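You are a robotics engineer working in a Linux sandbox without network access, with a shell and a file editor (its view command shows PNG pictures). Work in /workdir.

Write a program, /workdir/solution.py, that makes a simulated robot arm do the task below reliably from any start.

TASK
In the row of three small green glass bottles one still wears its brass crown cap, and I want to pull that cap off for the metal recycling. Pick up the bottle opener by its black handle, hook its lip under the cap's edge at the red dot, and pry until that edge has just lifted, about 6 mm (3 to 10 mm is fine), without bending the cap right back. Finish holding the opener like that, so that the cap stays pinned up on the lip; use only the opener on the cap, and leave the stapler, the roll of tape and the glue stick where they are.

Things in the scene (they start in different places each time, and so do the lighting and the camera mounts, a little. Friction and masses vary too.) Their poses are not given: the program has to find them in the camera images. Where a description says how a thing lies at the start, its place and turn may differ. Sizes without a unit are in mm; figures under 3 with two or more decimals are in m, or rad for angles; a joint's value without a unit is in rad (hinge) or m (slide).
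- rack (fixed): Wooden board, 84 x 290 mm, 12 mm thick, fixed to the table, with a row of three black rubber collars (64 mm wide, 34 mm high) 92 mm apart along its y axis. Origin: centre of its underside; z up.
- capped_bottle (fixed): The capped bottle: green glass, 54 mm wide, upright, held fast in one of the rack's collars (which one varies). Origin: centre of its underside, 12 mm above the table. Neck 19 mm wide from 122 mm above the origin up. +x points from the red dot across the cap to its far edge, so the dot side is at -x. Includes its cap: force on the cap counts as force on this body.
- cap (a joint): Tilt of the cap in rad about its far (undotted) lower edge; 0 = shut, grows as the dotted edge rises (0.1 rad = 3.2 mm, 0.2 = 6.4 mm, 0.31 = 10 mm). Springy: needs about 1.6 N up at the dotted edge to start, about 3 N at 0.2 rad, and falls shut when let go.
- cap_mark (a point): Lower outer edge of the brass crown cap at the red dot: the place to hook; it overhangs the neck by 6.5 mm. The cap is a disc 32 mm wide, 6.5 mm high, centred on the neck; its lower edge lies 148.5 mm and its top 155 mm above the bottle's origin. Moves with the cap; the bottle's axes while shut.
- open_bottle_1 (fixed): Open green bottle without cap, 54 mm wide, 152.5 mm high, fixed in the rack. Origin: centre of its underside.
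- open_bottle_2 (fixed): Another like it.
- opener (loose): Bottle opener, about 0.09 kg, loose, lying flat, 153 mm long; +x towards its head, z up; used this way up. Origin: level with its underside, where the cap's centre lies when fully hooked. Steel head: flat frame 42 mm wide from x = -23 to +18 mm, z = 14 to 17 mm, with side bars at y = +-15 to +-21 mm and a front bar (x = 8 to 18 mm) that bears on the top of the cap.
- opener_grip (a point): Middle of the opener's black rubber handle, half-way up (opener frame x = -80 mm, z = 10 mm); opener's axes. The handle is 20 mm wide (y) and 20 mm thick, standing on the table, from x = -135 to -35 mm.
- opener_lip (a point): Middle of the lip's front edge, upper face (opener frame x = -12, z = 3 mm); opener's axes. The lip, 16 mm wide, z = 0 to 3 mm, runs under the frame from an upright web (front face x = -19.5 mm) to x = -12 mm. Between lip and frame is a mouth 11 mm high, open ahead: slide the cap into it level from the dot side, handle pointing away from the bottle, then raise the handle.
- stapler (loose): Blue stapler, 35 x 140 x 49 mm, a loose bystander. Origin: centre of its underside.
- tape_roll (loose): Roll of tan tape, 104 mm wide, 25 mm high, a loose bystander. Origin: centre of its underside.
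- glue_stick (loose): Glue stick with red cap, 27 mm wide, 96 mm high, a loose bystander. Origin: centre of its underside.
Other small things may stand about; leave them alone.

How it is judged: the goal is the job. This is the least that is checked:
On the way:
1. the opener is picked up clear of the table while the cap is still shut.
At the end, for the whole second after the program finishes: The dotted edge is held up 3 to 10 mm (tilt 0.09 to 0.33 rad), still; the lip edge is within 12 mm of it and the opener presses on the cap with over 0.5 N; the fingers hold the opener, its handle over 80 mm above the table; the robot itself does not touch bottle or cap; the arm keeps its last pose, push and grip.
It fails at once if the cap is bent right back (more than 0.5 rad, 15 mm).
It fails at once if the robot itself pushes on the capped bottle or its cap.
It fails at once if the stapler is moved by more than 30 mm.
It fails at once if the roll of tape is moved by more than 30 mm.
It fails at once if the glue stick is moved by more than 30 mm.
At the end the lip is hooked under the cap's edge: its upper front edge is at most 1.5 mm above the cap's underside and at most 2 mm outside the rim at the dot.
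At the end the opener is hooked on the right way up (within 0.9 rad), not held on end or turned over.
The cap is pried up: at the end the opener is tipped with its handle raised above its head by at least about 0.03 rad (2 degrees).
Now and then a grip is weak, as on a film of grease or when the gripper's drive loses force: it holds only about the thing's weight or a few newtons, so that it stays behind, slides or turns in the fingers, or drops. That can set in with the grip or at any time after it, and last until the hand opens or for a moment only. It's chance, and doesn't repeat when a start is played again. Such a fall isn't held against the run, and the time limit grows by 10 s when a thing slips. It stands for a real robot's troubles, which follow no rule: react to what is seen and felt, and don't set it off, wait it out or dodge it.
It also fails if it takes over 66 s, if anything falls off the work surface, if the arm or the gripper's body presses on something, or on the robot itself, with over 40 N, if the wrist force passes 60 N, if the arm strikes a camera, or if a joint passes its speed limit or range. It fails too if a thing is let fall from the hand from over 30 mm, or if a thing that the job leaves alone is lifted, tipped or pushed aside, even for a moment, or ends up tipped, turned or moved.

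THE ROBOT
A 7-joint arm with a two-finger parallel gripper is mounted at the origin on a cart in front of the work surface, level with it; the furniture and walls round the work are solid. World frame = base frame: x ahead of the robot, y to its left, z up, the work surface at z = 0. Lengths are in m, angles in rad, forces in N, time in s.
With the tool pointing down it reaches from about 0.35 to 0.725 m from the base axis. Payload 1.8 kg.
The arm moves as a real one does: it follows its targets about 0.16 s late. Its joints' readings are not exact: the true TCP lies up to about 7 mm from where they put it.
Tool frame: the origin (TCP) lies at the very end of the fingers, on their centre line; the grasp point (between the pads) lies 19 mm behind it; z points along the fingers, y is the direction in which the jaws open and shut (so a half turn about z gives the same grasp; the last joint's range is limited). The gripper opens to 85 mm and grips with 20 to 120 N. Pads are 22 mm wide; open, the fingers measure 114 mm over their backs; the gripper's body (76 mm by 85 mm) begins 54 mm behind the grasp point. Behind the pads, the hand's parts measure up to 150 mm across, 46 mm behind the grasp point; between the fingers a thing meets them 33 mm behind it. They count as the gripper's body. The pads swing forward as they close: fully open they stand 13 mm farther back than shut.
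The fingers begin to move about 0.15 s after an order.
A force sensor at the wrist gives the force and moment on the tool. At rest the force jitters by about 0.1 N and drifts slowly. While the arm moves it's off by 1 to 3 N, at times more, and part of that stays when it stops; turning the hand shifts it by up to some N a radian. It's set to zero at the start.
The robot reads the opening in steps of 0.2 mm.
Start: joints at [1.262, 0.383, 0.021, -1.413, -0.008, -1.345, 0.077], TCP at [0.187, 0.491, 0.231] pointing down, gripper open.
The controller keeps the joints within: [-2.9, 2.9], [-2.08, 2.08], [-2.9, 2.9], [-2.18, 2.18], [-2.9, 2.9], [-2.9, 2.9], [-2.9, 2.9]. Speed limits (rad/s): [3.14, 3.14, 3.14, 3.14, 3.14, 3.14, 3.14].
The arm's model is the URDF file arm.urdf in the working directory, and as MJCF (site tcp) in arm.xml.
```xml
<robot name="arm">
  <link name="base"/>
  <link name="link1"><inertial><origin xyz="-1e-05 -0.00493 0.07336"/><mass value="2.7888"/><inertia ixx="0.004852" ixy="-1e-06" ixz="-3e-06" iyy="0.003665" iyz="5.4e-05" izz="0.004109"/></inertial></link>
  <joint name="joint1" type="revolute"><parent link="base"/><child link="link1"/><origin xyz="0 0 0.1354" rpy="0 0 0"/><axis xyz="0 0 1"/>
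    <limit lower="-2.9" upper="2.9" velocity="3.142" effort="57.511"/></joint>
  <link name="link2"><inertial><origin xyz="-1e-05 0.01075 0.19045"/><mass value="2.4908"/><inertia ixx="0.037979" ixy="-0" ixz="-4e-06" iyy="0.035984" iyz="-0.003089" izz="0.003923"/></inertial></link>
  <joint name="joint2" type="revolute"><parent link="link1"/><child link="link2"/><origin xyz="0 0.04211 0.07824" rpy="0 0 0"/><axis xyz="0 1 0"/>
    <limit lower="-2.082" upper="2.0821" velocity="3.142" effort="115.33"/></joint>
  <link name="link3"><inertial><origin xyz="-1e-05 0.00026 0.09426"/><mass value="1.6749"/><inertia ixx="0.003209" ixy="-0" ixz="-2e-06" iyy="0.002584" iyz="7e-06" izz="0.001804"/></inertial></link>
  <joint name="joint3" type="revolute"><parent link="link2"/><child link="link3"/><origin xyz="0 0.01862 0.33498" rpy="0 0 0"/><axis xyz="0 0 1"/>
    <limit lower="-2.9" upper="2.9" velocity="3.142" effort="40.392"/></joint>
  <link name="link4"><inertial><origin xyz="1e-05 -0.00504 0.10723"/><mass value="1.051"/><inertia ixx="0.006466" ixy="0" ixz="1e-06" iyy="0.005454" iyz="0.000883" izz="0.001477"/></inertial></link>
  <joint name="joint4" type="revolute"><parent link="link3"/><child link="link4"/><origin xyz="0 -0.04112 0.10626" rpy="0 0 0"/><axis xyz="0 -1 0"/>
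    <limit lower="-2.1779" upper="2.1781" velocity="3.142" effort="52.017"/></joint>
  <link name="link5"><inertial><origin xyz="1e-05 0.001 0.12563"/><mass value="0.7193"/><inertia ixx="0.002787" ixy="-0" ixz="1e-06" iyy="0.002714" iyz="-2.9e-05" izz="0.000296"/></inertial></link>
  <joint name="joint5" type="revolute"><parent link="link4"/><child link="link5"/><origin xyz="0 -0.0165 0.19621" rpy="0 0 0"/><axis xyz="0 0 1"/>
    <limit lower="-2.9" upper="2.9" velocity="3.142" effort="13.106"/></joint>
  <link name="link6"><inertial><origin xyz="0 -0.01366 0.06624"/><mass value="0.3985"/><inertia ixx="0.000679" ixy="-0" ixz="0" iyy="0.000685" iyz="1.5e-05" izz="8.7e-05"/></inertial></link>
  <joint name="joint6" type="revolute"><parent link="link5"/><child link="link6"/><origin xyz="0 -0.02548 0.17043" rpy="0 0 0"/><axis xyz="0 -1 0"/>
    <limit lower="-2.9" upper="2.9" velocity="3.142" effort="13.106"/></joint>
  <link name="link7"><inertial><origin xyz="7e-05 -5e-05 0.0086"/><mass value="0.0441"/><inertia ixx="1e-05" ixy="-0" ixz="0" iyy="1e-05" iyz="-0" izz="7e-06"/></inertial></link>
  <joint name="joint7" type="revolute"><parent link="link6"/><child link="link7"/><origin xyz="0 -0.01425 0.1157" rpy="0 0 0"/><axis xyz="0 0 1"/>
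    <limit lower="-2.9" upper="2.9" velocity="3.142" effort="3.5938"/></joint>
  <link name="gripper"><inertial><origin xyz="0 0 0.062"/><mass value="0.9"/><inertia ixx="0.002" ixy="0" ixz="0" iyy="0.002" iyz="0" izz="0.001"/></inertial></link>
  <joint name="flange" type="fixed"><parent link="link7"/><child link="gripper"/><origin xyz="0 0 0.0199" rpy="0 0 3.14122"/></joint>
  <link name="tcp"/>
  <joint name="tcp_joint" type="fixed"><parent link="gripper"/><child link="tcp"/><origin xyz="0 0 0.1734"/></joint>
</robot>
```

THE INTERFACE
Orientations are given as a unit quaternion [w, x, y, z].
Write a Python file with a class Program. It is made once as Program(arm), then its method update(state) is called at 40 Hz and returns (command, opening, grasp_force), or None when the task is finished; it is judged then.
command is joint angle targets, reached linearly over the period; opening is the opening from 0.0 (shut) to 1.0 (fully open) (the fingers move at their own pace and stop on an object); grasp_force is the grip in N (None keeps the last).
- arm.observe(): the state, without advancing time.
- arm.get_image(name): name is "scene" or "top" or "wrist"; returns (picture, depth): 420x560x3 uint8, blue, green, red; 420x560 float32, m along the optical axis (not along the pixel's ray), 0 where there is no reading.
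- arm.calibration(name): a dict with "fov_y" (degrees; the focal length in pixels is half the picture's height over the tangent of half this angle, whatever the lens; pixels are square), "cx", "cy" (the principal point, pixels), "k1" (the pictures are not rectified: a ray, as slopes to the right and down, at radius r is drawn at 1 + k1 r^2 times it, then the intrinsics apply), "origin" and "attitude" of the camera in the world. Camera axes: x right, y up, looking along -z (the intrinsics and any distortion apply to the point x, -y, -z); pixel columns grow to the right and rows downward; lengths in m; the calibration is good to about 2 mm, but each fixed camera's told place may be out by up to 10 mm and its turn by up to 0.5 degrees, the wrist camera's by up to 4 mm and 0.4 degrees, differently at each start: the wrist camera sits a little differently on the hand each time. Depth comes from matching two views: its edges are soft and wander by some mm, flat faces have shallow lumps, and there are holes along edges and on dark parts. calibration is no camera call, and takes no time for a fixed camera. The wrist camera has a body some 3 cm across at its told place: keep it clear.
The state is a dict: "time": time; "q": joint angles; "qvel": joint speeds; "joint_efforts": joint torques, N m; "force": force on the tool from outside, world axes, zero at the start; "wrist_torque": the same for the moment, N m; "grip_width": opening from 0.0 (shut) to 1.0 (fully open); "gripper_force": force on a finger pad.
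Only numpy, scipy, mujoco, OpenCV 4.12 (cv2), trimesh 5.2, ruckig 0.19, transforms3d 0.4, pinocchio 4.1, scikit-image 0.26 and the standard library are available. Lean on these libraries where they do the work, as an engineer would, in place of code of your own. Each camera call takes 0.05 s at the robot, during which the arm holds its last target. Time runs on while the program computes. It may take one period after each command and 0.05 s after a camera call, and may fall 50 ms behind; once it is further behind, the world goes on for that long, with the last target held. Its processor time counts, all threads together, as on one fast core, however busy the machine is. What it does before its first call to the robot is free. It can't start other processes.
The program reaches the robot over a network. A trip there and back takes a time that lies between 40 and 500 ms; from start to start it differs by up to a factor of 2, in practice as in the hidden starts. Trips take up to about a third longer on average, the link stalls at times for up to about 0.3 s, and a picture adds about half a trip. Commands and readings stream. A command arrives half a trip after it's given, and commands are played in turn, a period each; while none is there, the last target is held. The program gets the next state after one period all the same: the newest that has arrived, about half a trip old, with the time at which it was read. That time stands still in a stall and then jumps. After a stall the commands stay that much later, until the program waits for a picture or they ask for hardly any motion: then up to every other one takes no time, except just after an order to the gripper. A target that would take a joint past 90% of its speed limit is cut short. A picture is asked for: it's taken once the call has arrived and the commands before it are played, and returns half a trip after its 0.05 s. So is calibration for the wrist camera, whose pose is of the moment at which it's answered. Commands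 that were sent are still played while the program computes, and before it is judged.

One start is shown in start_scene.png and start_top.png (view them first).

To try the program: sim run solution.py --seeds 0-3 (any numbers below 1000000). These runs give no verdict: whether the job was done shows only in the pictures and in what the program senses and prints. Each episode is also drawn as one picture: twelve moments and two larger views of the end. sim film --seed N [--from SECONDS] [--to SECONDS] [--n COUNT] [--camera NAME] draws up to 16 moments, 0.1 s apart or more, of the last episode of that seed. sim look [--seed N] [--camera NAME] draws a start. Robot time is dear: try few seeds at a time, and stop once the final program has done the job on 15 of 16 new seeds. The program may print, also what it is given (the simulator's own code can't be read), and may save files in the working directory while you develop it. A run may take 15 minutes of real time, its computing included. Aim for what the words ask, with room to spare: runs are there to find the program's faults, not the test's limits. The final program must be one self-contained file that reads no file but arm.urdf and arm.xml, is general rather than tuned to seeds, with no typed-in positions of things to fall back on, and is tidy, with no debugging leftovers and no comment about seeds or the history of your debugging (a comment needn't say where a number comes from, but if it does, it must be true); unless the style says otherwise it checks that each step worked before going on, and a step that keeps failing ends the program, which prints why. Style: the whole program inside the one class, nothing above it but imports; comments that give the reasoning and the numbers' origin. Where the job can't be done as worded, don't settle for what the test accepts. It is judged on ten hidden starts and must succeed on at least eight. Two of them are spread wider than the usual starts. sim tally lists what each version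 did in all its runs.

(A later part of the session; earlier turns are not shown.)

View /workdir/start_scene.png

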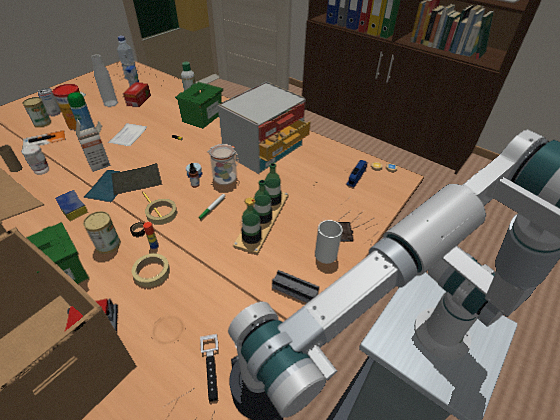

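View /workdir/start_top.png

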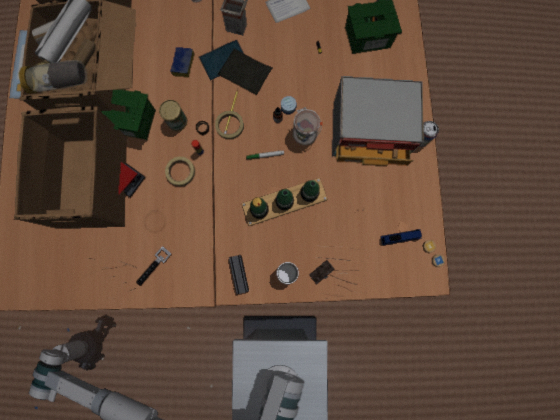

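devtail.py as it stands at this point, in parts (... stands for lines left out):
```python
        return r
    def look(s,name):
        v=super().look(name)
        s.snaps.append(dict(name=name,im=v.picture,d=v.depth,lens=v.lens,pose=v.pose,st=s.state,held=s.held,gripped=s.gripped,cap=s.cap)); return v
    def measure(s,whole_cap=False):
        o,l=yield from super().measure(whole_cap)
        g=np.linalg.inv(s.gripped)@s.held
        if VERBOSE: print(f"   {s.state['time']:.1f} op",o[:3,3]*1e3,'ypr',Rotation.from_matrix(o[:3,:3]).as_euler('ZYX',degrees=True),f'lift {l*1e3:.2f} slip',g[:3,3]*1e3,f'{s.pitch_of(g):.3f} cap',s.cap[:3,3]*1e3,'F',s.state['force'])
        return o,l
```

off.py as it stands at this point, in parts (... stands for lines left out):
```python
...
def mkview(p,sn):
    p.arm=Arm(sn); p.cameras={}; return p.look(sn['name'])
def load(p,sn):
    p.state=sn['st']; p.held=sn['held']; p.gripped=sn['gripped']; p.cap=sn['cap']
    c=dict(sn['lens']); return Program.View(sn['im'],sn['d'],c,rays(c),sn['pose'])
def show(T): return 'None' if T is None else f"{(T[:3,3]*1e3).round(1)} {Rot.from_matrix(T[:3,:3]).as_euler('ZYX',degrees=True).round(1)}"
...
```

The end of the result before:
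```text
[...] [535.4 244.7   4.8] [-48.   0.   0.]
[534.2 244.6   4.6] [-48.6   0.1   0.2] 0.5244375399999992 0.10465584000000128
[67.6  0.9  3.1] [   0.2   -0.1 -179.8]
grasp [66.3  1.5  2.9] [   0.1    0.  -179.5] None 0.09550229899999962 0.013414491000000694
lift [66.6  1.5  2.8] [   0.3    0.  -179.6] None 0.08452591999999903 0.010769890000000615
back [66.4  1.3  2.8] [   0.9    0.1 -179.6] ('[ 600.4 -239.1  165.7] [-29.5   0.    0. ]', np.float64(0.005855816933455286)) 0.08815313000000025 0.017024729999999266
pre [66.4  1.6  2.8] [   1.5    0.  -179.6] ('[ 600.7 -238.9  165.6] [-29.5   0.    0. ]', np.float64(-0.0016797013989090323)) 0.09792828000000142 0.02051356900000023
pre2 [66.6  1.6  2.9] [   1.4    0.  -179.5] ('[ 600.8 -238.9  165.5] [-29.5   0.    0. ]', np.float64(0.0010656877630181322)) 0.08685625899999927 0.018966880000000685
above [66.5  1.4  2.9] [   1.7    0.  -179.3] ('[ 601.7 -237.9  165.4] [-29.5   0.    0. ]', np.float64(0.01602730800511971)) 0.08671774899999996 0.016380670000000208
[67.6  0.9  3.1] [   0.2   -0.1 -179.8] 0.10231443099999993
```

```bash
cd /workdir; sh mk.sh; sim run dev.py --seeds 0-2
```

```text
seed 0: ran (22.27 s, 0.98 s of it while the program computed)
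  peaks (forces smoothed over 0.04 s; joint_speed as a share of its limit): {'wrist_N': 4.94, 'joint_speed': 0.62}
  printed:
    [  7.3 s] Opener picked up.
       10.9 op [-43.03  -4.65  31.43] ypr [22.03  0.01  0.12] lift 0.15 slip [ 0.3   0.34 -0.01] 0.001 cap [ 600.47 -237.86  165.59] F [ 3.63 -3.53 -0.94]
       12.4 op [-34.99  12.55  -5.11] ypr [-30.12  -0.04  -0.23] lift -0.28 slip [0.2  0.32 0.03] -0.000 cap [ 601.28 -232.73  165.83] F [ 2.73 -4.94 -1.08]
       15.2 op [-10.42   2.19  -5.3 ] ypr [-0.58  0.07 -0.03] lift 0.05 slip [ 0.19  0.82 -0.02] 0.001 cap [ 602.03 -234.02  165.49] F [ 3.31 -3.25 -0.94]
       16.1 op [-8.24  1.35 -5.18] ypr [ 0.55 -0.01  0.02] lift 0.35 slip [0.05 0.16 0.01] 0.001 cap [ 601.84 -234.45  165.45] F [ 3.35 -2.78 -0.95]
       17.2 op [-1.12 -0.74 -5.41] ypr [ 0.42 -0.01 -0.  ] lift 0.01 slip [-0.03  0.5   0.04] 0.000 cap [ 602.13 -233.86  165.65] F [ 3.26 -3.01 -0.84]
    [ 17.2 s] Lip hooked under the cap.
       18.6 op [-0.85  0.2  -5.56] ypr [0.1  8.13 0.26] lift -0.17 slip [0.06 0.38 0.06] -0.000 cap [ 602.22 -233.81  166.08] F [ 3.23 -3.09 -1.  ]
       20.1 op [-1.88  0.5  -2.7 ] ypr [-1.07 18.4  -0.74] lift 5.42 slip [0.35 0.61 0.66] -0.010 cap [ 602.84 -234.46  167.42] F [ 2.97 -3.26 -1.02]
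       20.9 op [-1.69  0.31 -2.75] ypr [-0.82 18.41 -0.46] lift 5.46 slip [0.41 0.38 0.67] -0.011 cap [ 602.69 -234.5   167.42] F [ 3.43 -3.33 -1.03]
    [ 20.9 s] Done: edge up by 5.5 mm, handle raised by 0.32 rad.
    data/run_1799217609.63.pkl
seed 1: ran (36.57 s, 1.74 s of it while the program computed)
  peaks (forces smoothed over 0.04 s; joint_speed as a share of its limit): {'wrist_N': 15.58, 'joint_speed': 0.65}
  printed:
    [  6.7 s] Setback: the grip has gone weak.
    [ 13.9 s] Opener picked up.
    [ 15.3 s] Setback: the grip has gone weak.
    [ 24.2 s] Opener picked up.
       27.6 op [-36.69 -13.23  32.83] ypr [11.61  0.14  0.08] lift 0.23 slip [-0.25 -0.4   0.03] 0.002 cap [491.88 126.78 164.7 ] F [-1.49 -0.49 -0.89]
       28.9 op [-38.22   1.86  -5.07] ypr [-3.35 -0.06 -0.2 ] lift 0.19 slip [-0.38 -0.14  0.08] 0.002 cap [491.86 128.13 164.54] F [-2.04 -0.42 -0.88]
       30.5 op [-9.1   0.19 -6.04] ypr [ 0.37  0.02 -0.03] lift -0.27 slip [-0.17 -0.12  0.05] 0.002 cap [491.88 128.26 165.08] F [-1.74 -0.07 -0.7 ]
       31.6 op [-0.69 -0.28 -5.21] ypr [0.12 0.   0.21] lift -0.26 slip [-0.36 -0.24  0.04] 0.002 cap [491.81 128.41 164.99] F [-1.92 -0.66 -0.56]
    [ 31.6 s] Lip hooked under the cap.
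       32.9 op [-0.94 -0.01 -5.4 ] ypr [ 0.04  8.19 -0.23] lift -0.14 slip [-0.16 -0.16  0.06] 0.002 cap [491.85 128.58 165.24] F [-1.62 -0.15 -0.26]
       34.5 op [-1.67  0.01 -2.2 ] ypr [-0.67 18.8  -0.08] lift 5.70 slip [-0.2  -0.04  0.19] -0.001 cap [491.83 128.78 165.63] F [-1.51 -0.27 -0.66]
       35.2 op [-2.   -0.02 -2.22] ypr [-0.67 18.83 -0.1 ] lift 5.49 slip [-0.2  -0.04  0.19] -0.001 cap [492.11 128.94 165.67] F [-0.89 -0.1  -0.87]
    [ 35.2 s] Done: edge up by 5.5 mm, handle raised by 0.33 rad.
    data/run_1799217665.64.pkl
seed 2: ran (26.67 s, 1.57 s of it while the program computed)
  peaks (forces smoothed over 0.04 s; joint_speed as a share of its limit): {'wrist_N': 3.65, 'joint_speed': 0.62}
  printed:
    [  6.9 s] Setback: the grip has gone weak.
    [ 14.7 s] Opener picked up.
       17.7 op [-42.81   8.38  33.65] ypr [-6.15  0.01  0.08] lift 0.33 slip [0.03 0.6  0.15] 0.000 cap [574.99  12.75 163.84] F [-1.16 -0.74 -0.72]
       19.0 op [-38.03  -0.79  -5.37] ypr [ 1.85 -0.07  0.05] lift 0.18 slip [0.08 0.46 0.1 ] 0.001 cap [575.39  12.58 163.93] F [-0.94 -0.31 -0.7 ]
       20.5 op [-9.78 -0.48 -5.9 ] ypr [ 0.66  0.13 -0.08] lift -0.40 slip [-0.05  0.52  0.09] 0.001 cap [575.52  13.23 164.34] F [-1.19 -0.6  -0.9 ]
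       21.7 op [-0.4  -0.32 -5.21] ypr [-1.54  0.03 -0.14] lift -0.39 slip [-0.09  0.44  0.09] 0.002 cap [575.39  13.47 164.29] F [-0.99 -0.67 -0.64]
    [ 21.7 s] Lip hooked under the cap.
       23.1 op [-0.9  -0.85 -5.52] ypr [0.7  8.13 0.02] lift -0.32 slip [-0.09  0.24  0.1 ] 0.001 cap [575.33  13.47 164.69] F [-1.1  -0.57 -0.19]
       24.6 op [-1.59 -0.43 -2.56] ypr [-0.37 18.77  0.23] lift 5.07 slip [ 0.01 -0.    0.33] -0.003 cap [575.44  13.5  165.5 ] F [-0.98 -1.08 -0.41]
       25.3 op [-1.53 -0.07 -2.45] ypr [-0.2  18.78 -0.04] lift 5.20 slip [-0.    0.31  0.3 ] -0.003 cap [575.36  13.51 165.4 ] F [-0.3  -1.38 -0.99]
    [ 25.3 s] Done: edge up by 5.2 mm, handle raised by 0.33 rad.
    data/run_1799217627.98.pkl
seed 0 drawn, picture: /workdir/pics/film_9_0.png
seed 1 drawn, picture: /workdir/pics/film_9_1.png
seed 2 drawn, picture: /workdir/pics/film_9_2.png
3 run
```

View /workdir/pics/film_9_0.png

```bash
cd /workdir; cat > v5.py <<'E'
from ut import *
import sys
cols=[]
for f in sys.argv[1:]:
    log,sn,ms=pickle.load(open(f,'rb'))
    t=np.array([l[0]['time'] for l in log]); P=np.array([fk(l[0]['q'])[:3,3] for l in log]); C=np.array([fk(l[1])[:3,3] for l in log])
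    cols.append(np.vstack([plot(t,(P-C)*1e3,'err',(-3,3)),plot(t,[l[0]['force'] for l in log],'F'),plot(t,[l[0]['wrist_torque'] for l in log],'M'),plot(t,[(l[0]['gripper_force'],l[0]['grip_width']*85,l[2]*85) for l in log],'grip'),plot(t,P)]))
cv2.imwrite('m.png',np.hstack(cols))
E
python v5.py data/run_1799217609.63.pkl data/run_1799217665.64.pkl
cat > v6.py <<'E'
from ut import *
import sys
log,sn,ms=pickle.load(open(sys.argv[1],'rb'))
ims=[cv2.resize(s['im'][0:260,220:420],None,fx=2.2,fy=2.2) for s in sn[3:11]]
cv2.imwrite('m2.png',np.vstack([np.hstack(ims[:4]),np.hstack(ims[4:8])]))
E
python v6.py data/run_1799217609.63.pkl
```

View /workdir/m.png

View /workdir/m2.png

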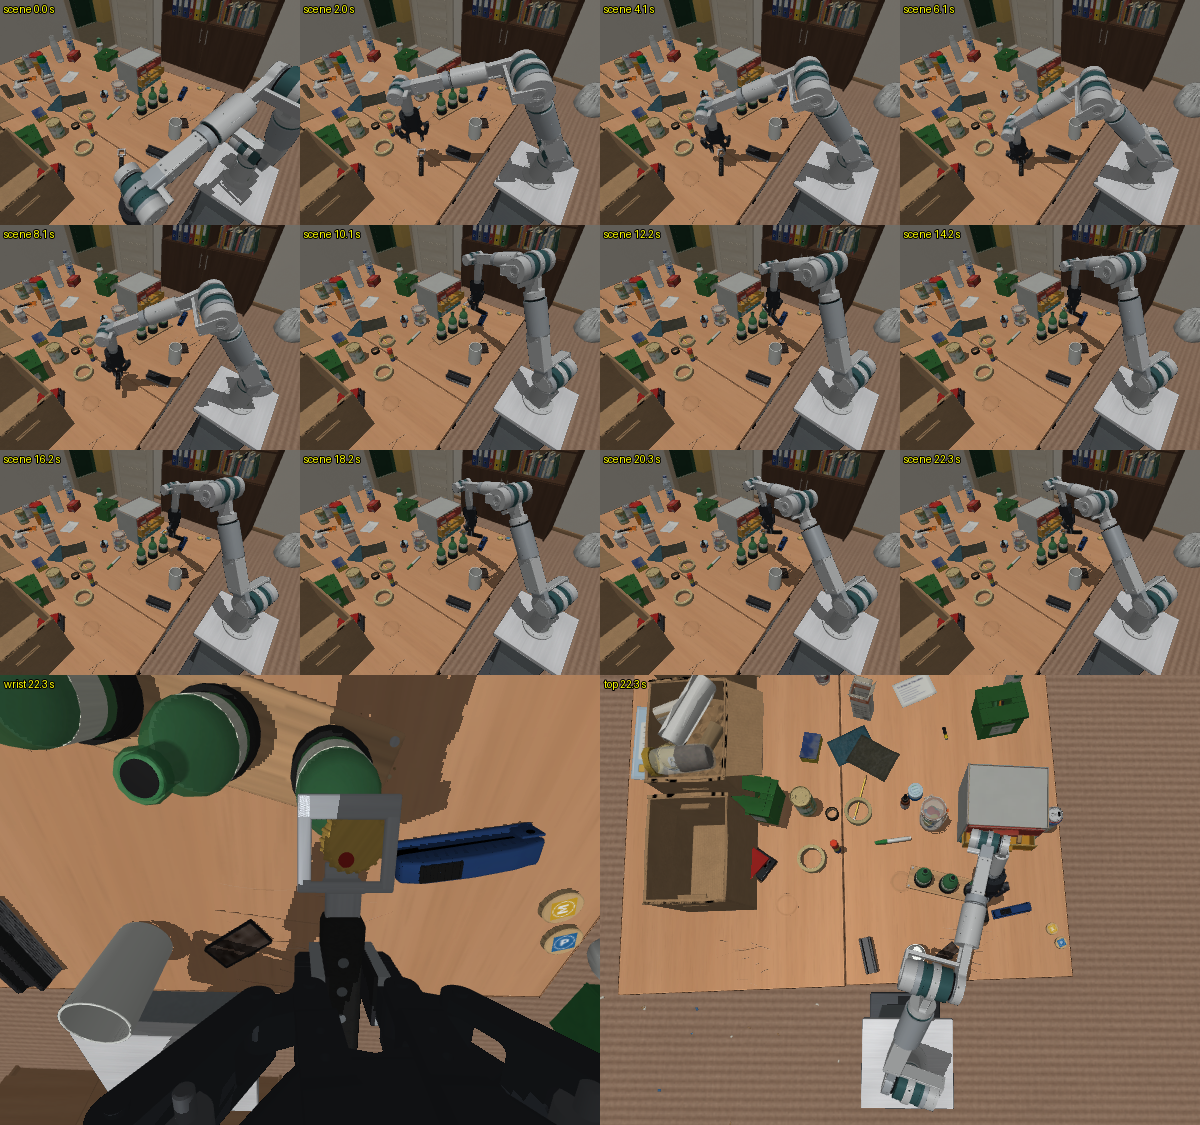

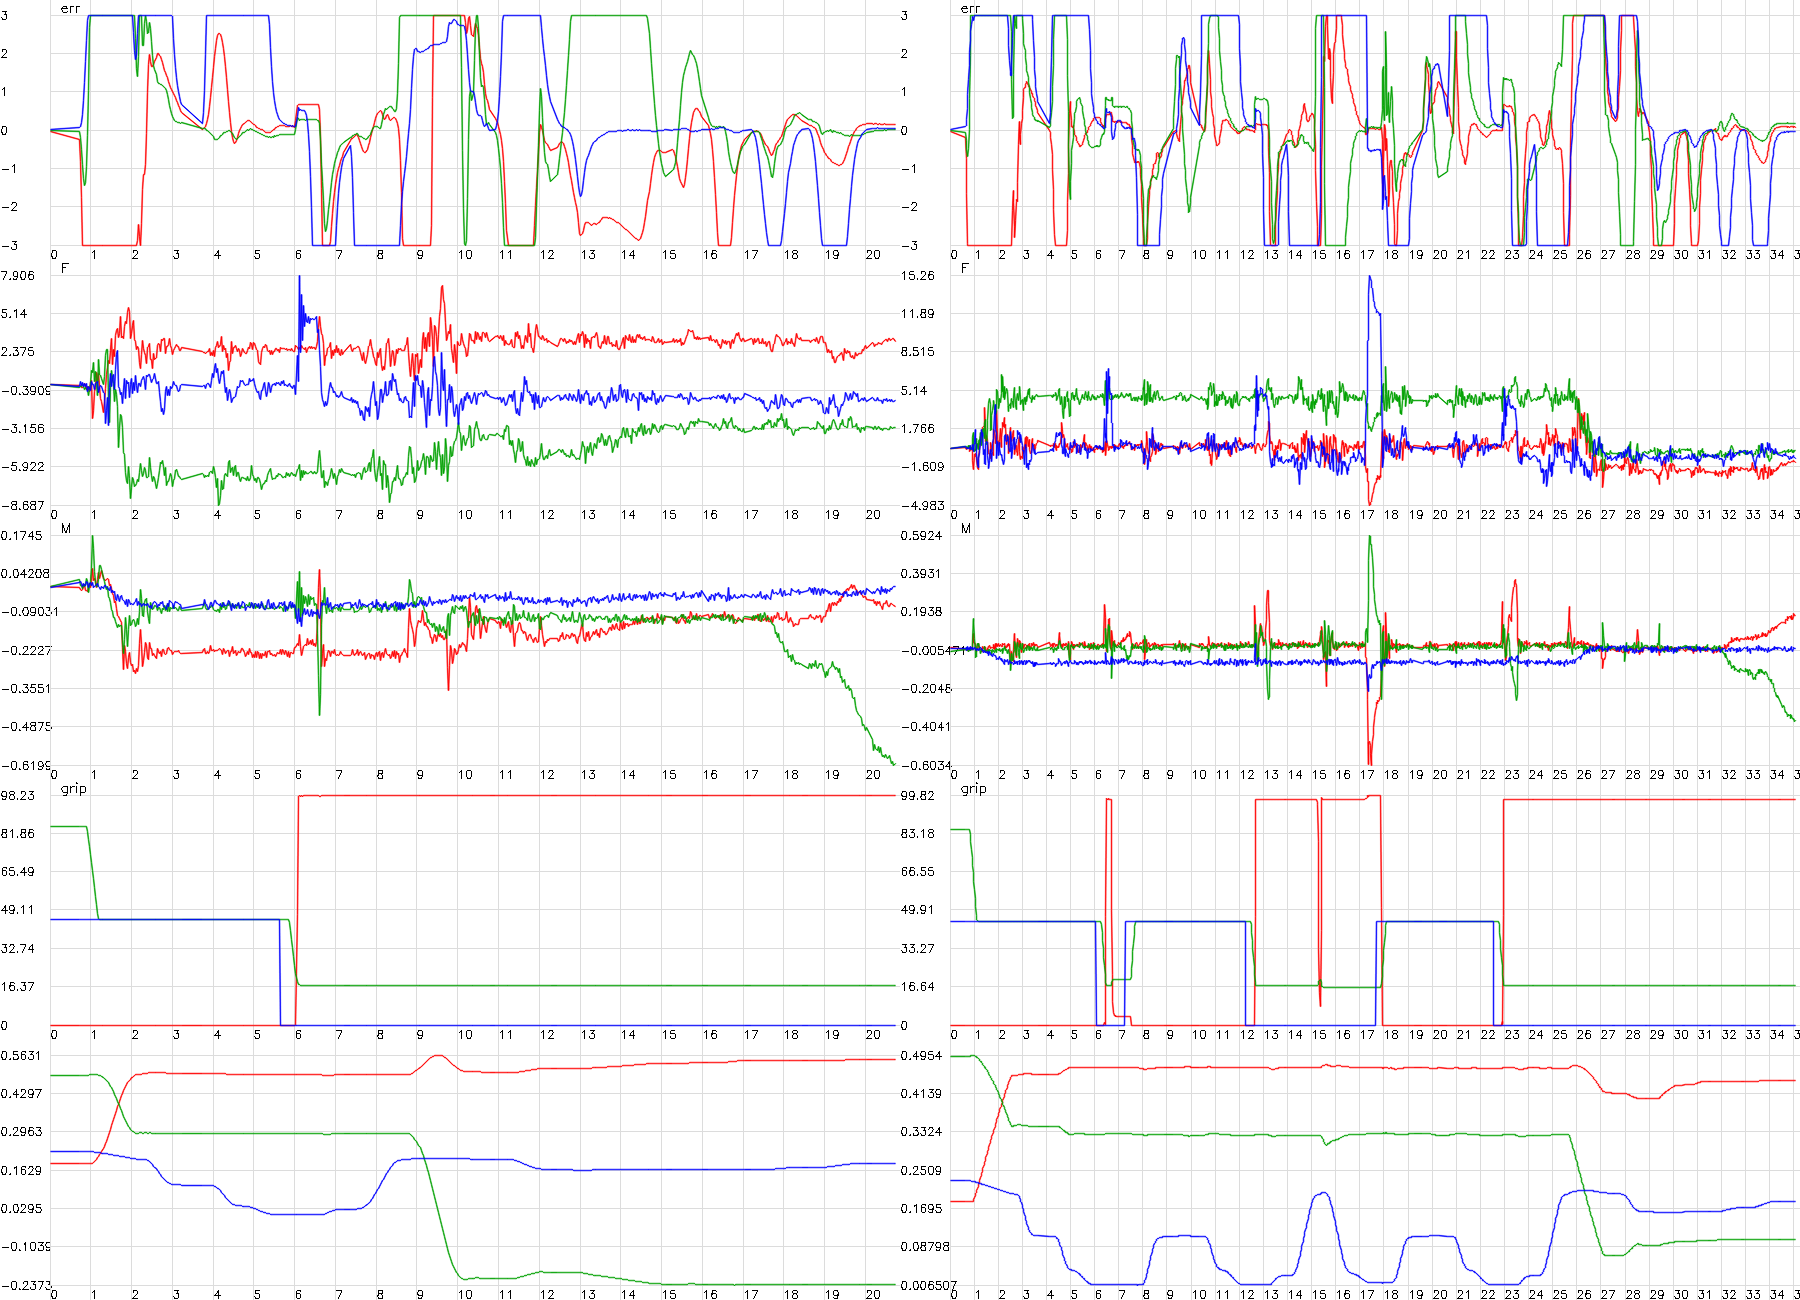

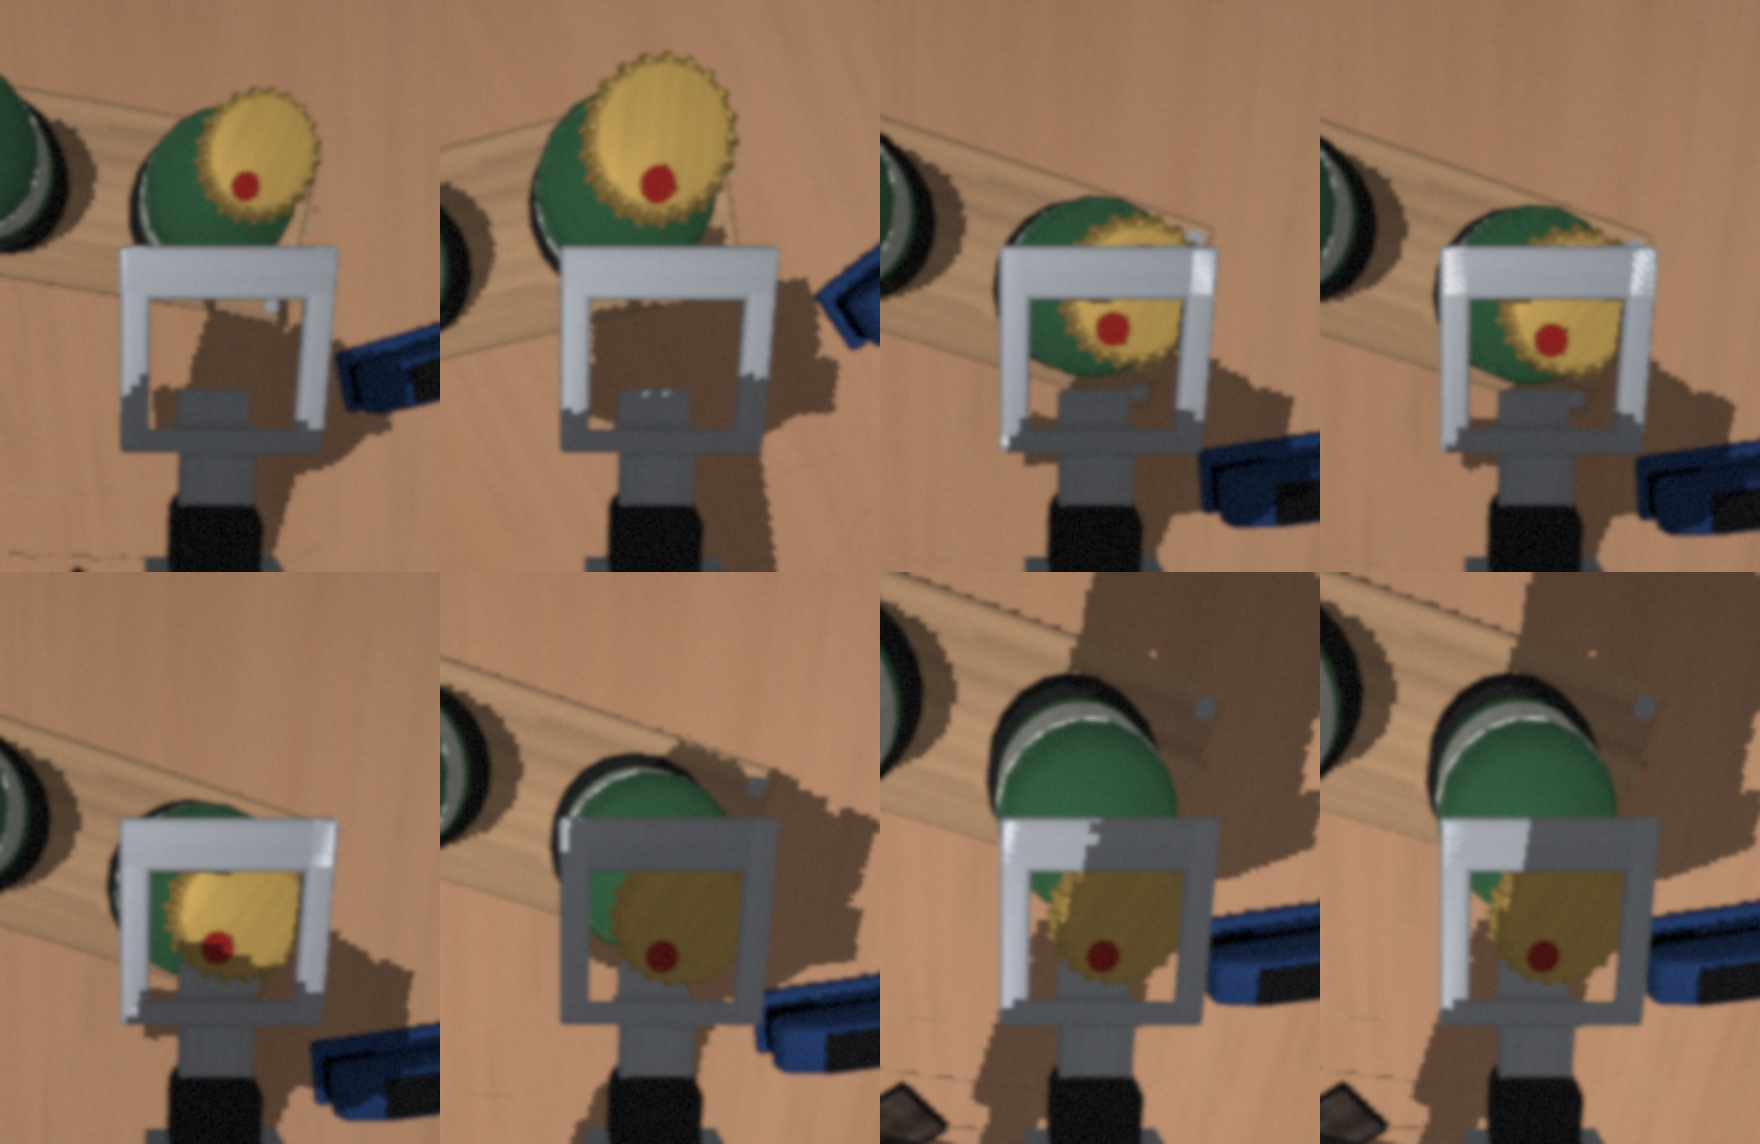

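```bash
cd /workdir; cat > ed1.py <<'E'
import re
s=open('solution.py').read()
def between(a,b,new):
    global s
    i=s.index(a); j=s.index(b,i); s=s[:i]+new+s[j:]
def rep(a,b):
    global s
    assert s.count(a)==1,(a,s.count(a)); s=s.replace(a,b)

rep('''    class Failure(Exception):''','''    class WeakGrip(Exception):
        """The fingers' force has fallen away."""

    class Failure(Exception):''')
rep('''        self.opening = 1.0
''','''        self.speed = np.zeros(7)  # of the targets
        self.opening = 1.0
''')
rep('''        self.gripped = None    # the same, at the moment of gripping
''','')
rep('''        try:
            next(self.steps)''','''        before = self.target
        try:
            next(self.steps)''')
rep('''        return self.target.copy(), self.opening''','''        self.speed = (self.target - before) / self.PERIOD
        return self.target.copy(), self.opening''')

between('    def job(self):','    def plan_grasp','''    def job(self):
        park = self.fk(self.target)  # out of the top camera's way
        view = self.look("top")
        rough = self.find_opener(view)
        if rough is None:
            raise self.Failure("the top camera shows no opener")
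        self.cap = self.find_cap(view)
        self.obstacles = self.find_obstacles(view, rough)
        lying = free_place = yield from self.inspect(rough)
        # The wrist camera's fix on the opener corrects the top camera's offset.
        shift = self.pose((*(lying - rough)[:2, 3], 0))
        self.obstacles, self.cap = self.moved(shift, self.obstacles), shift @ self.cap
        for _ in range(self.ATTEMPTS):
            try:
                yield from self.grip(lying)
                for step in (self.lift, self.approach, self.hook, self.pry):
                    yield from self.persist(step)
                return
            except self.Setback as reason:
                self.say(f"Setback: {reason}.")
            yield from self.let_go(free_place)
            lying = yield from self.search(park)
        raise self.Failure(f"no success in {self.ATTEMPTS} attempts")

    def persist(self, step):
        """Runs a step. If the grip weakens it stops, and only goes on if the grip is sound again."""
        for _ in range(3):
            try:
                self.watch = self.check_firm
                yield from step()
                return
            except self.WeakGrip:
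                self.watch = self.check_holding
                yield from self.halt()
                if self.weak():
                    break
                self.say("The grip faltered; looking at the opener.")
                yield from self.see_held()
        raise self.Setback("the grip is weak")

    def inspect(self, rough):
        """Hovers over the opener's rough pose and returns its exact one."""
        self.opening = self.HALF_OPEN
        grasp = self.plan_grasp(rough)
        yield from self.travel(self.at_height(grasp, self.CARRY_HEIGHT))
        for height in (self.LOOK_HEIGHT, self.CARRY_HEIGHT):
            yield from self.glide(self.at_height(grasp, height))
            lying = self.locate((yield from self.still_view()), rough)
            if lying is not None:
                return lying
        raise self.Failure("the wrist camera does not show the opener lying right way up")

    def grip(self, lying):
        grasp = self.plan_grasp(lying)
        height = self.fk(self.target)[2, 3]
        if np.abs(self.pose_error(self.at_height(grasp, height), self.target) / self.NEARBY).max() > 1:
            yield from self.glide(self.at_height(self.fk(self.target), self.CARRY_HEIGHT))
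            grasp = self.plan_grasp(lying := (yield from self.inspect(lying)))
        yield from self.glide(self.pose((0, 0, 0.025)) @ grasp)
        if not (yield from self.glide(grasp, speed=0.06, force_limit=8)):
            self.say("The fingers met something on the way down.")
            yield from self.glide(self.pose((0, 0, 0.002)) @ self.fk(self.state["q"]))
        yield from self.settle()
        self.opening = 0.0
        self.held = np.linalg.inv(self.fk(self.state["q"])) @ lying
        yield from self.wait_for(lambda: not self.weak(), 1.0)
        yield from self.wait(0.1)
        self.check_holding()

    def lift(self):
        tool = self.fk(self.target)
        if tool[2, 3] < 0.025:
            # A first short lift shows whether the opener comes along, before it can fall far.
            yield from self.glide(self.pose((0, 0, 0.02)) @ tool, speed=0.08)
            yield from self.see_held()
            self.say("Opener picked up.")
        yield from self.glide(self.at_height(tool, self.CARRY_HEIGHT))

    def approach(self):
        """Brings the opener in front of the dot, level, with its mouth at the cap's height."""
        # The further back the first look, the further out the rough pose may be.
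        for back, height in ((0.045, 0.0), (0.065, 0.05)):
            above = self.cap @ self.pose((-back, 0, 0)) @ np.linalg.inv(self.held)
            yield from self.travel(self.at_height(above, self.CARRY_HEIGHT + height))
            seen = self.fit_cap((yield from self.see_held()), whole=True)
            if seen is not None:
                break
        else:
            raise self.Failure("the wrist camera does not show the cap with its red dot")
        self.cap = seen[0]
        # The front bar stops 4 mm short of the cap, which the camera then still sees whole.
        yield from self.place(self.level(-0.038), speed=0.1)

    def hook(self):
        """Slides the mouth over the cap, advancing only while it is seen to be lined up."""
        # A stop with the lip 5 mm short of the rim is the last chance to correct the height.
        stops = [-0.009, -self.SHORT]
        for _ in range(9):
            opener, _ = yield from self.measure()
            along = opener[0, 3]
            error = np.linalg.inv(self.level(along)) @ opener
            # In height this allows half the mouth's play.
            lined_up = (abs(error[2, 3]) < 0.0011 and abs(error[1, 3]) < 0.002
                        and Rotation.from_matrix(error[:3, :3]).magnitude() < 0.07
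                        and abs(self.pitch_of(error)) < 0.025)
            if lined_up and abs(along - stops[-1]) < 0.0012:
                self.say("Lip hooked under the cap.")
                return
            if lined_up:
                along = stops[0] if along < stops[0] - 0.003 else stops[-1]
            self.engaged = True
            yield from self.place(self.level(min(along, stops[-1])), speed=0.05, force_limit=8)
        raise self.Setback("the opener does not line up with the cap")

    def pry(self):
        """Raises the handle, with the front bar as the fulcrum, until the edge is up by LIFT."""
        self.watch = self.check_holding  # from here on the cap itself shows if the grip will do
        # First the mouth's play is taken up, until lip and front bar both lie on the shut cap.
        yield from self.place(self.pried(0.0), speed=0.05)
        yield from self.measure()
        goal = self.pried(np.arcsin(self.LIFT / (2 * self.CAP_RADIUS)))
        for _ in range(4):
            yield from self.place(goal, speed=0.04)
            _, lift = yield from self.measure()
            if abs(lift - self.LIFT) > 0.0012:
                continue
            # A second look shows that it stays so: neither cap nor grip is creeping.
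            opener, later = yield from self.measure()
            lip = self.moved(np.linalg.inv(goal) @ opener, np.array([-0.012, 0, self.LIP_TOP]))
            if abs(later - lift) < 0.0005 and lip[0] > -0.0145:
                handle = self.pitch_of(opener)
                self.say(f"Done: edge up by {later * 1e3:.1f} mm, handle raised by {handle:.2f} rad.")
                return
        raise self.Setback("the cap does not stay pried up")

    def level(self, along):
        """The opener's pose in the cap's frame with the cap's edge in the middle of the mouth."""
        return self.pose((along, 0, -self.LIP_TOP - (self.MOUTH - self.CAP_HEIGHT) / 2))

    def pried(self, tilt):
        """The opener's pose in the shut cap's frame when it bears on the cap at this tilt."""
        hinge = self.pose((self.CAP_RADIUS, 0, 0), pitch=tilt)
        rim = hinge @ self.pose((-2 * self.CAP_RADIUS, 0, 0), pitch=self.SEAT_ANGLE)
        return rim @ self.pose((self.CAP_RADIUS - self.SHORT, 0, -self.LIP_TOP))

    def place(self, goal, speed, force_limit=15):
        """Moves the opener from where it was last seen to a pose in the shut cap's frame."""
        step = self.cap @ goal @ np.linalg.inv(self.fk(self.state["q"]) @ self.held)
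        # The step is added to the target, not to the reading, which makes up for the give of
        # the arm under load and for joints that stick.
        if not (yield from self.glide(step @ self.fk(self.target), speed, force_limit, self.held)):
            raise self.Setback("the opener ran into something")

    def measure(self):
        """Looks at opener and cap; returns the opener's pose in the cap's frame, and the lift."""
        for _ in range(3):
            view = yield from self.see_held()
            opener = self.fk(self.state["q"]) @ self.held
            seen = self.fit_cap(view, whole=(np.linalg.inv(self.cap) @ opener)[0, 3] < -0.036)
            if seen is not None:
                self.cap, tilt = seen
                return np.linalg.inv(self.cap) @ opener, 2 * self.CAP_RADIUS * np.sin(tilt)
        raise self.Setback("the wrist camera does not show the cap's red dot")

    # ---------------------------------------------------------------- grip and recovery

    def holding(self):
        """Whether the fingers have stopped on something about as wide as the handle (0.235)."""
        return self.opening == 0.0 and 0.15 < self.state["grip_width"] < 0.32

    def weak(self):
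        return self.state["gripper_force"] < 0.5 * self.GRIP_FORCE

    def check_holding(self):
        if not self.holding():
            raise self.Setback("the opener is not in the fingers")

    def check_firm(self):
        self.check_holding()
        if self.weak():
            raise self.WeakGrip

    def update_held(self, view):
        """Finds the opener's pose in the hand anew. False if the picture does not show it."""
        tool = self.fk(self.state["q"])
        opener = self.fit_opener(view, tool @ self.held)
        if opener is None:
            opener = self.fit_opener(view, self.find_slipped(view, tool))
        if opener is not None:
            self.held = np.linalg.inv(tool) @ opener
        return opener is not None

    def see_held(self):
        """Checks that the opener sits well and still in the hand; returns the view."""
        for _ in range(2):
            before = self.held
            view = yield from self.still_view()
            if not self.update_held(view):
                raise self.Setback("the opener's head is not where the hand should hold it")
            # The pads must be wholly on the handle and cover 9 mm of its height, and the hand
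            # must lean little enough for the camera to see the cap.
            hand = np.linalg.inv(self.held)
            if not (-0.11 < hand[0, 3] < -0.044 and hand[2, 3] < 0.011 and -0.45 < self.lean() < 0.25):
                raise self.Setback("the opener has slipped in the fingers")
            slip = np.linalg.inv(before) @ self.held
            if abs(slip[2, 3]) < 0.001 and abs(slip[0, 3]) < 0.002 and abs(self.pitch_of(slip)) < 0.02:
                return view
        raise self.Setback("the opener keeps moving in the fingers")

    def lean(self):
        """The hand's pitch when the opener in it is level."""
        return self.pitch_of(np.linalg.inv(self.held) @ self.pose(roll=np.pi))

    def let_go(self, free_place):
        """Backs away from the cap, and lays the opener down if the hand still has it."""
        self.watch = None
        yield from self.halt()
        if self.engaged:
            yield from self.unhook()
        if self.holding():
            self.watch = self.check_holding
            try:
                yield from self.lay_down(free_place)
            except self.Setback as reason:
                self.say(f"While laying it down: {reason}.")
            self.watch = None
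            yield from self.halt()
        self.opening = self.HALF_OPEN
        yield from self.wait_for(lambda: self.state["grip_width"] > self.HALF_OPEN - 0.05, 1.5)

    def unhook(self):
        """Lowers the cap and draws the lip out level, so that going up cannot bend the cap back."""
        along = (np.linalg.inv(self.cap) @ self.fk(self.target) @ self.held)[0, 3]
        for stop in (min(along, -self.SHORT), -0.04):
            goal = self.cap @ self.level(stop) @ np.linalg.inv(self.held)
            yield from self.glide(goal, speed=0.08, force_limit=15, pivot=self.held)
        self.engaged = False

    def lay_down(self, free_place):
        """Lowers the opener to the table: where it is, or else where it was first found."""
        table = free_place[2, 3]
        tool = self.fk(self.target)
        if tool[2, 3] > table + 0.04:
            upright = self.pose(tool[:3, 3], yaw=np.arctan2(tool[1, 0], tool[0, 0]), roll=np.pi)
            if np.linalg.norm(self.obstacles[:, :2] - tool[:2, 3], axis=1).min() < 0.09:
                upright = free_place @ self.pose((self.OPENER_MIDDLE, 0, 0), roll=np.pi)
                if np.linalg.norm((upright - tool)[:2, 3]) > 0.05:
                    yield from self.glide(self.at_height(tool, self.CARRY_HEIGHT))
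                    yield from self.travel(self.at_height(upright, self.CARRY_HEIGHT))
            tool = self.at_height(upright, min(self.fk(self.target)[2, 3], table + 0.11))
            yield from self.glide(tool)
            if self.update_held(self.look("wrist")):
                # The hand leans so that the opener comes down level. Up to 0.7 rad its body and
                # the camera stay off the table, which takes out what turn is left.
                tool = tool @ self.pose(pitch=-np.clip(self.lean(), -0.7, 0.7))
                ends = self.moved(tool @ self.held, np.array([(0.018, 0, 0), (-0.135, 0, 0)]))
                drop = min(ends[:, 2].min(), tool[2, 3]) - table - 0.015
                tool = self.pose((0, 0, -max(drop, 0))) @ tool
                yield from self.glide(tool, force_limit=10)
        yield from self.glide(self.at_height(tool, table + 0.003), speed=0.035, force_limit=6)
        yield from self.settle()

    def search(self, park):
        """Returns the opener's pose after it was laid down or lost."""
        tool = self.fk(self.target)
        if tool[2, 3] < 0.03:
            # It is likely to lie just where the fingers let it go.
            expected = tool @ self.held
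            yield from self.glide(self.pose((0, 0, 0.025)) @ tool)
            lying = self.fit_opener((yield from self.still_view()), expected)
            if lying is not None and lying[2, 2] > 0.995:
                return lying
        tool = self.at_height(tool, self.LOOK_HEIGHT if tool[2, 3] < self.LOOK_HEIGHT else self.CARRY_HEIGHT)
        yield from self.glide(tool)
        lying = self.locate((yield from self.still_view()), tool, reach=0.25)
        if lying is not None:
            return lying
        yield from self.glide(self.at_height(tool, self.CARRY_HEIGHT))
        yield from self.travel(park)
        yield from self.settle()
        rough = self.find_opener(self.look("top"))
        if rough is None:
            raise self.Failure("the opener is nowhere to be seen")
        return (yield from self.inspect(rough))

''')
rep('''        self.way_out = []      # tool poses that lead back from the cap
''','''        self.engaged = False   # whether the head is at the cap
''')
rep('''    ATTEMPTS = 5
''','''    NEARBY = (0.05, 0.05, 1.0, 0.8, 0.8, 0.4)  # moves and turns that are made without going up
    ATTEMPTS = 6
''')
rep('''    LIFT = 0.006        # what is asked for
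''','''    LIFT = 0.006        # what is asked for
    SHORT = 0.0005      # of fully hooked: leaves 3 mm to the neck and 3.5 mm of lip under the rim
''')
rep('''    def calibrate(self''','''    def still_view(self):
        """A wrist picture with the arm at rest; a stall of the link can leave it moving."""
        for _ in range(3):
            yield from self.settle()
            view = self.look("wrist")
            if np.abs(self.state["qvel"]).max() < 0.02:
                break
        return view

    def calibrate(self''')
rep('''    def fit_opener(self''','''    def locate(self, view, near, reach=0.17):
        """The exact pose of the lying opener from a wrist picture, or None."""
        rough = self.find_opener(view, near @ self.pose((self.OPENER_MIDDLE / 2, 0, 0)), reach)
        return None if rough is None else self.fit_opener(view, rough)

    def fit_opener(self''')
rep('''        grip = np.linalg.inv(self.gripped)[:3, 3] * (1, 1, 0) + (0, 0, 0.01)''','''        grip = np.linalg.inv(self.held)[:3, 3] * (1, 1, 0) + (0, 0, 0.01)''')
rep("turns = [tool @ self.gripped @","turns = [tool @ self.held @")
rep("np.mgrid[-0.024:0.025:0.004, 0:1, -0.012:0.013:0.003]","np.mgrid[-0.024:0.025:0.004, 0:1, -0.024:0.007:0.003]")
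between('        local = self.moved(np.linalg.inv(self.cap), view.points)','        plane = self.fit_plane(flat','''        local = self.moved(np.linalg.inv(self.cap), view.points)
        # The rough pose may be 30 mm out; the next bottle's neck is 80 mm away.
        near = (view.valid & (np.hypot(local[..., 0], local[..., 1]) < 0.06)
                & (np.abs(local[..., 2] - 0.009) < 0.018))
        blue, green, red = cv2.split(view.picture.astype(np.float32) + 1)
        is_red = near & (red > 2 * green) & (red > 2 * blue)  # red to green: dot 4, brass 1.3
        labels, count = ndimage.label(is_red)
        if count == 0:
            return None
        is_dot = labels == np.bincount(labels[is_red]).argmax()
        if is_dot.sum() < 20:
            return None
        dot = local[is_dot].mean(0)
        is_top = near & (red > 1.25 * blue) & (red > 0.95 * green)
        centre = dot[:2] + (self.DOT_RADIUS, 0)
        if whole:
            # Closing fills holes in the depth; opening strips the teeth, and the blurred edges
            # of the opener's frame, which lie at the same height and take the wood's colour.
            is_disc = np.uint8(is_top & (np.abs(local[..., 2] - dot[2]) < 0.002))
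            for operation, size in ((cv2.MORPH_CLOSE, 3), (cv2.MORPH_OPEN, 15)):
                is_disc = cv2.morphologyEx(is_disc, operation, cv2.getStructuringElement(cv2.MORPH_ELLIPSE, (size, size)))
            disc = local[is_top & (is_disc > 0) & (np.linalg.norm(local - dot, axis=-1) < 0.027)]
            if len(disc) < 500:
                return None
            # The centre of the outline, unlike the mean, is not biased by perspective.
            outline = cv2.moments(cv2.convexHull(np.float32(disc[:, :2] * 1e3)))
            centre = 1e-3 * np.array([outline["m10"], outline["m01"]]) / outline["m00"]
            self.dbg = outline["m00"], np.linalg.norm(centre - dot[:2])
            if not 600 < outline["m00"] < 850 or abs(np.linalg.norm(centre - dot[:2]) - self.DOT_RADIUS) > 0.0015:
                return None  # part of the disc (800 mm^2 with its teeth) is hidden
        flat = local[is_top & ~is_red & (np.linalg.norm(local[..., :2] - centre, axis=-1) < 0.012)]
        if len(flat) < 100:
            return None
        away = centre - dot[:2]
''')
rep('''    def settle(self):
        """Waits until the arm has caught up with its target and rests."""
        yield from self.wait(0.25)  # the arm follows 0.16 s late, plus the link's delay
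        yield from self.wait_for(lambda: np.abs(self.state["qvel"]).max() < 0.01
''','''    def halt(self):
        """Brakes smoothly from whatever move was cut short."""
        speed = self.speed
        periods = int(np.ceil(np.max(np.abs(speed) / self.JOINT_ACCELERATION) / 1.5 / self.PERIOD))
        for share in np.linspace(1, 0, max(periods, 4) + 1)[1:]:
            self.target = np.clip(self.target + share * speed * self.PERIOD, -self.JOINT_RANGE, self.JOINT_RANGE)
            yield from self.tick()

    def settle(self):
        """Waits until the arm has caught up with its target and rests."""
        due = self.state["time"] + 0.25  # the arm follows 0.16 s late, plus the link's delay
        yield from self.wait_for(lambda: self.state["time"] > due and np.abs(self.state["qvel"]).max() < 0.01
''')
open('solution.py','w').write(s)
E
python ed1.py
python - <<'E'
s=open('/workdir/devtail.py').read()
s=s.replace('gripped=s.gripped,','').replace('def measure(s,whole_cap=False)','def measure(s)').replace('measure(whole_cap)','measure()').replace('g=np.linalg.inv(s.gripped)@s.held','g=np.linalg.inv(s.held)').replace("slip',g[:3,3]*1e3,f'{s.pitch_of(g):.3f}","hand',g[:3,3]*1e3,f'{s.lean():.3f}")
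open('/workdir/devtail.py','w').write(s)
s=open('/workdir/off.py').read().replace("p.gripped=sn['gripped']; ","")
open('/workdir/off.py','w').write(s)
E
cat > o2.py <<'E'
from off import *
p=Program(None)
for f in sorted(glob.glob('data/run_*')):
    log,sn,ms=pickle.load(open(f,'rb')); print(f)
    for s in sn:
        if s['name']=='wrist' and s['held'] is not None:
            v=load(p,s); x=(np.linalg.inv(p.cap)@fk(s['st']['q'])@p.held)[:3,3]
            if -.07<x[0]<-.03 and abs(x[1])<.03: p.dbg=0; r=p.fit_cap(v,True); print('  ',show(p.cap),'->',r and show(r[0]),p.dbg)
E
python o2.py
```

```text
data/run_1799217609.63.pkl
   [ 604.3 -226.9  160.5] [-5.7  0.   0. ] -> None (545.3745507775373, np.float64(0.0081354072135146))
   [ 600.5 -237.9  165.6] [-27.5   0.    0. ] -> None (553.4893068442827, np.float64(0.008409705951504809))
data/run_1799217627.98.pkl
   [576.8  16.  160.5] [-8.7  0.   0. ] -> None (552.7559446809905, np.float64(0.008396336136252461))
   [575.   12.8 163.8] [-2.4  0.   0. ] -> None (552.2920412903618, np.float64(0.008377706331474886))
data/run_1799217665.64.pkl
   [499.6 127.2 160.5] [32.9  0.   0. ] -> None (540.5122665962331, np.float64(0.008369325789203979))
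   [491.9 126.8 164.7] [20.5  0.   0. ] -> None (558.0065016093329, np.float64(0.008302983030870452))
```

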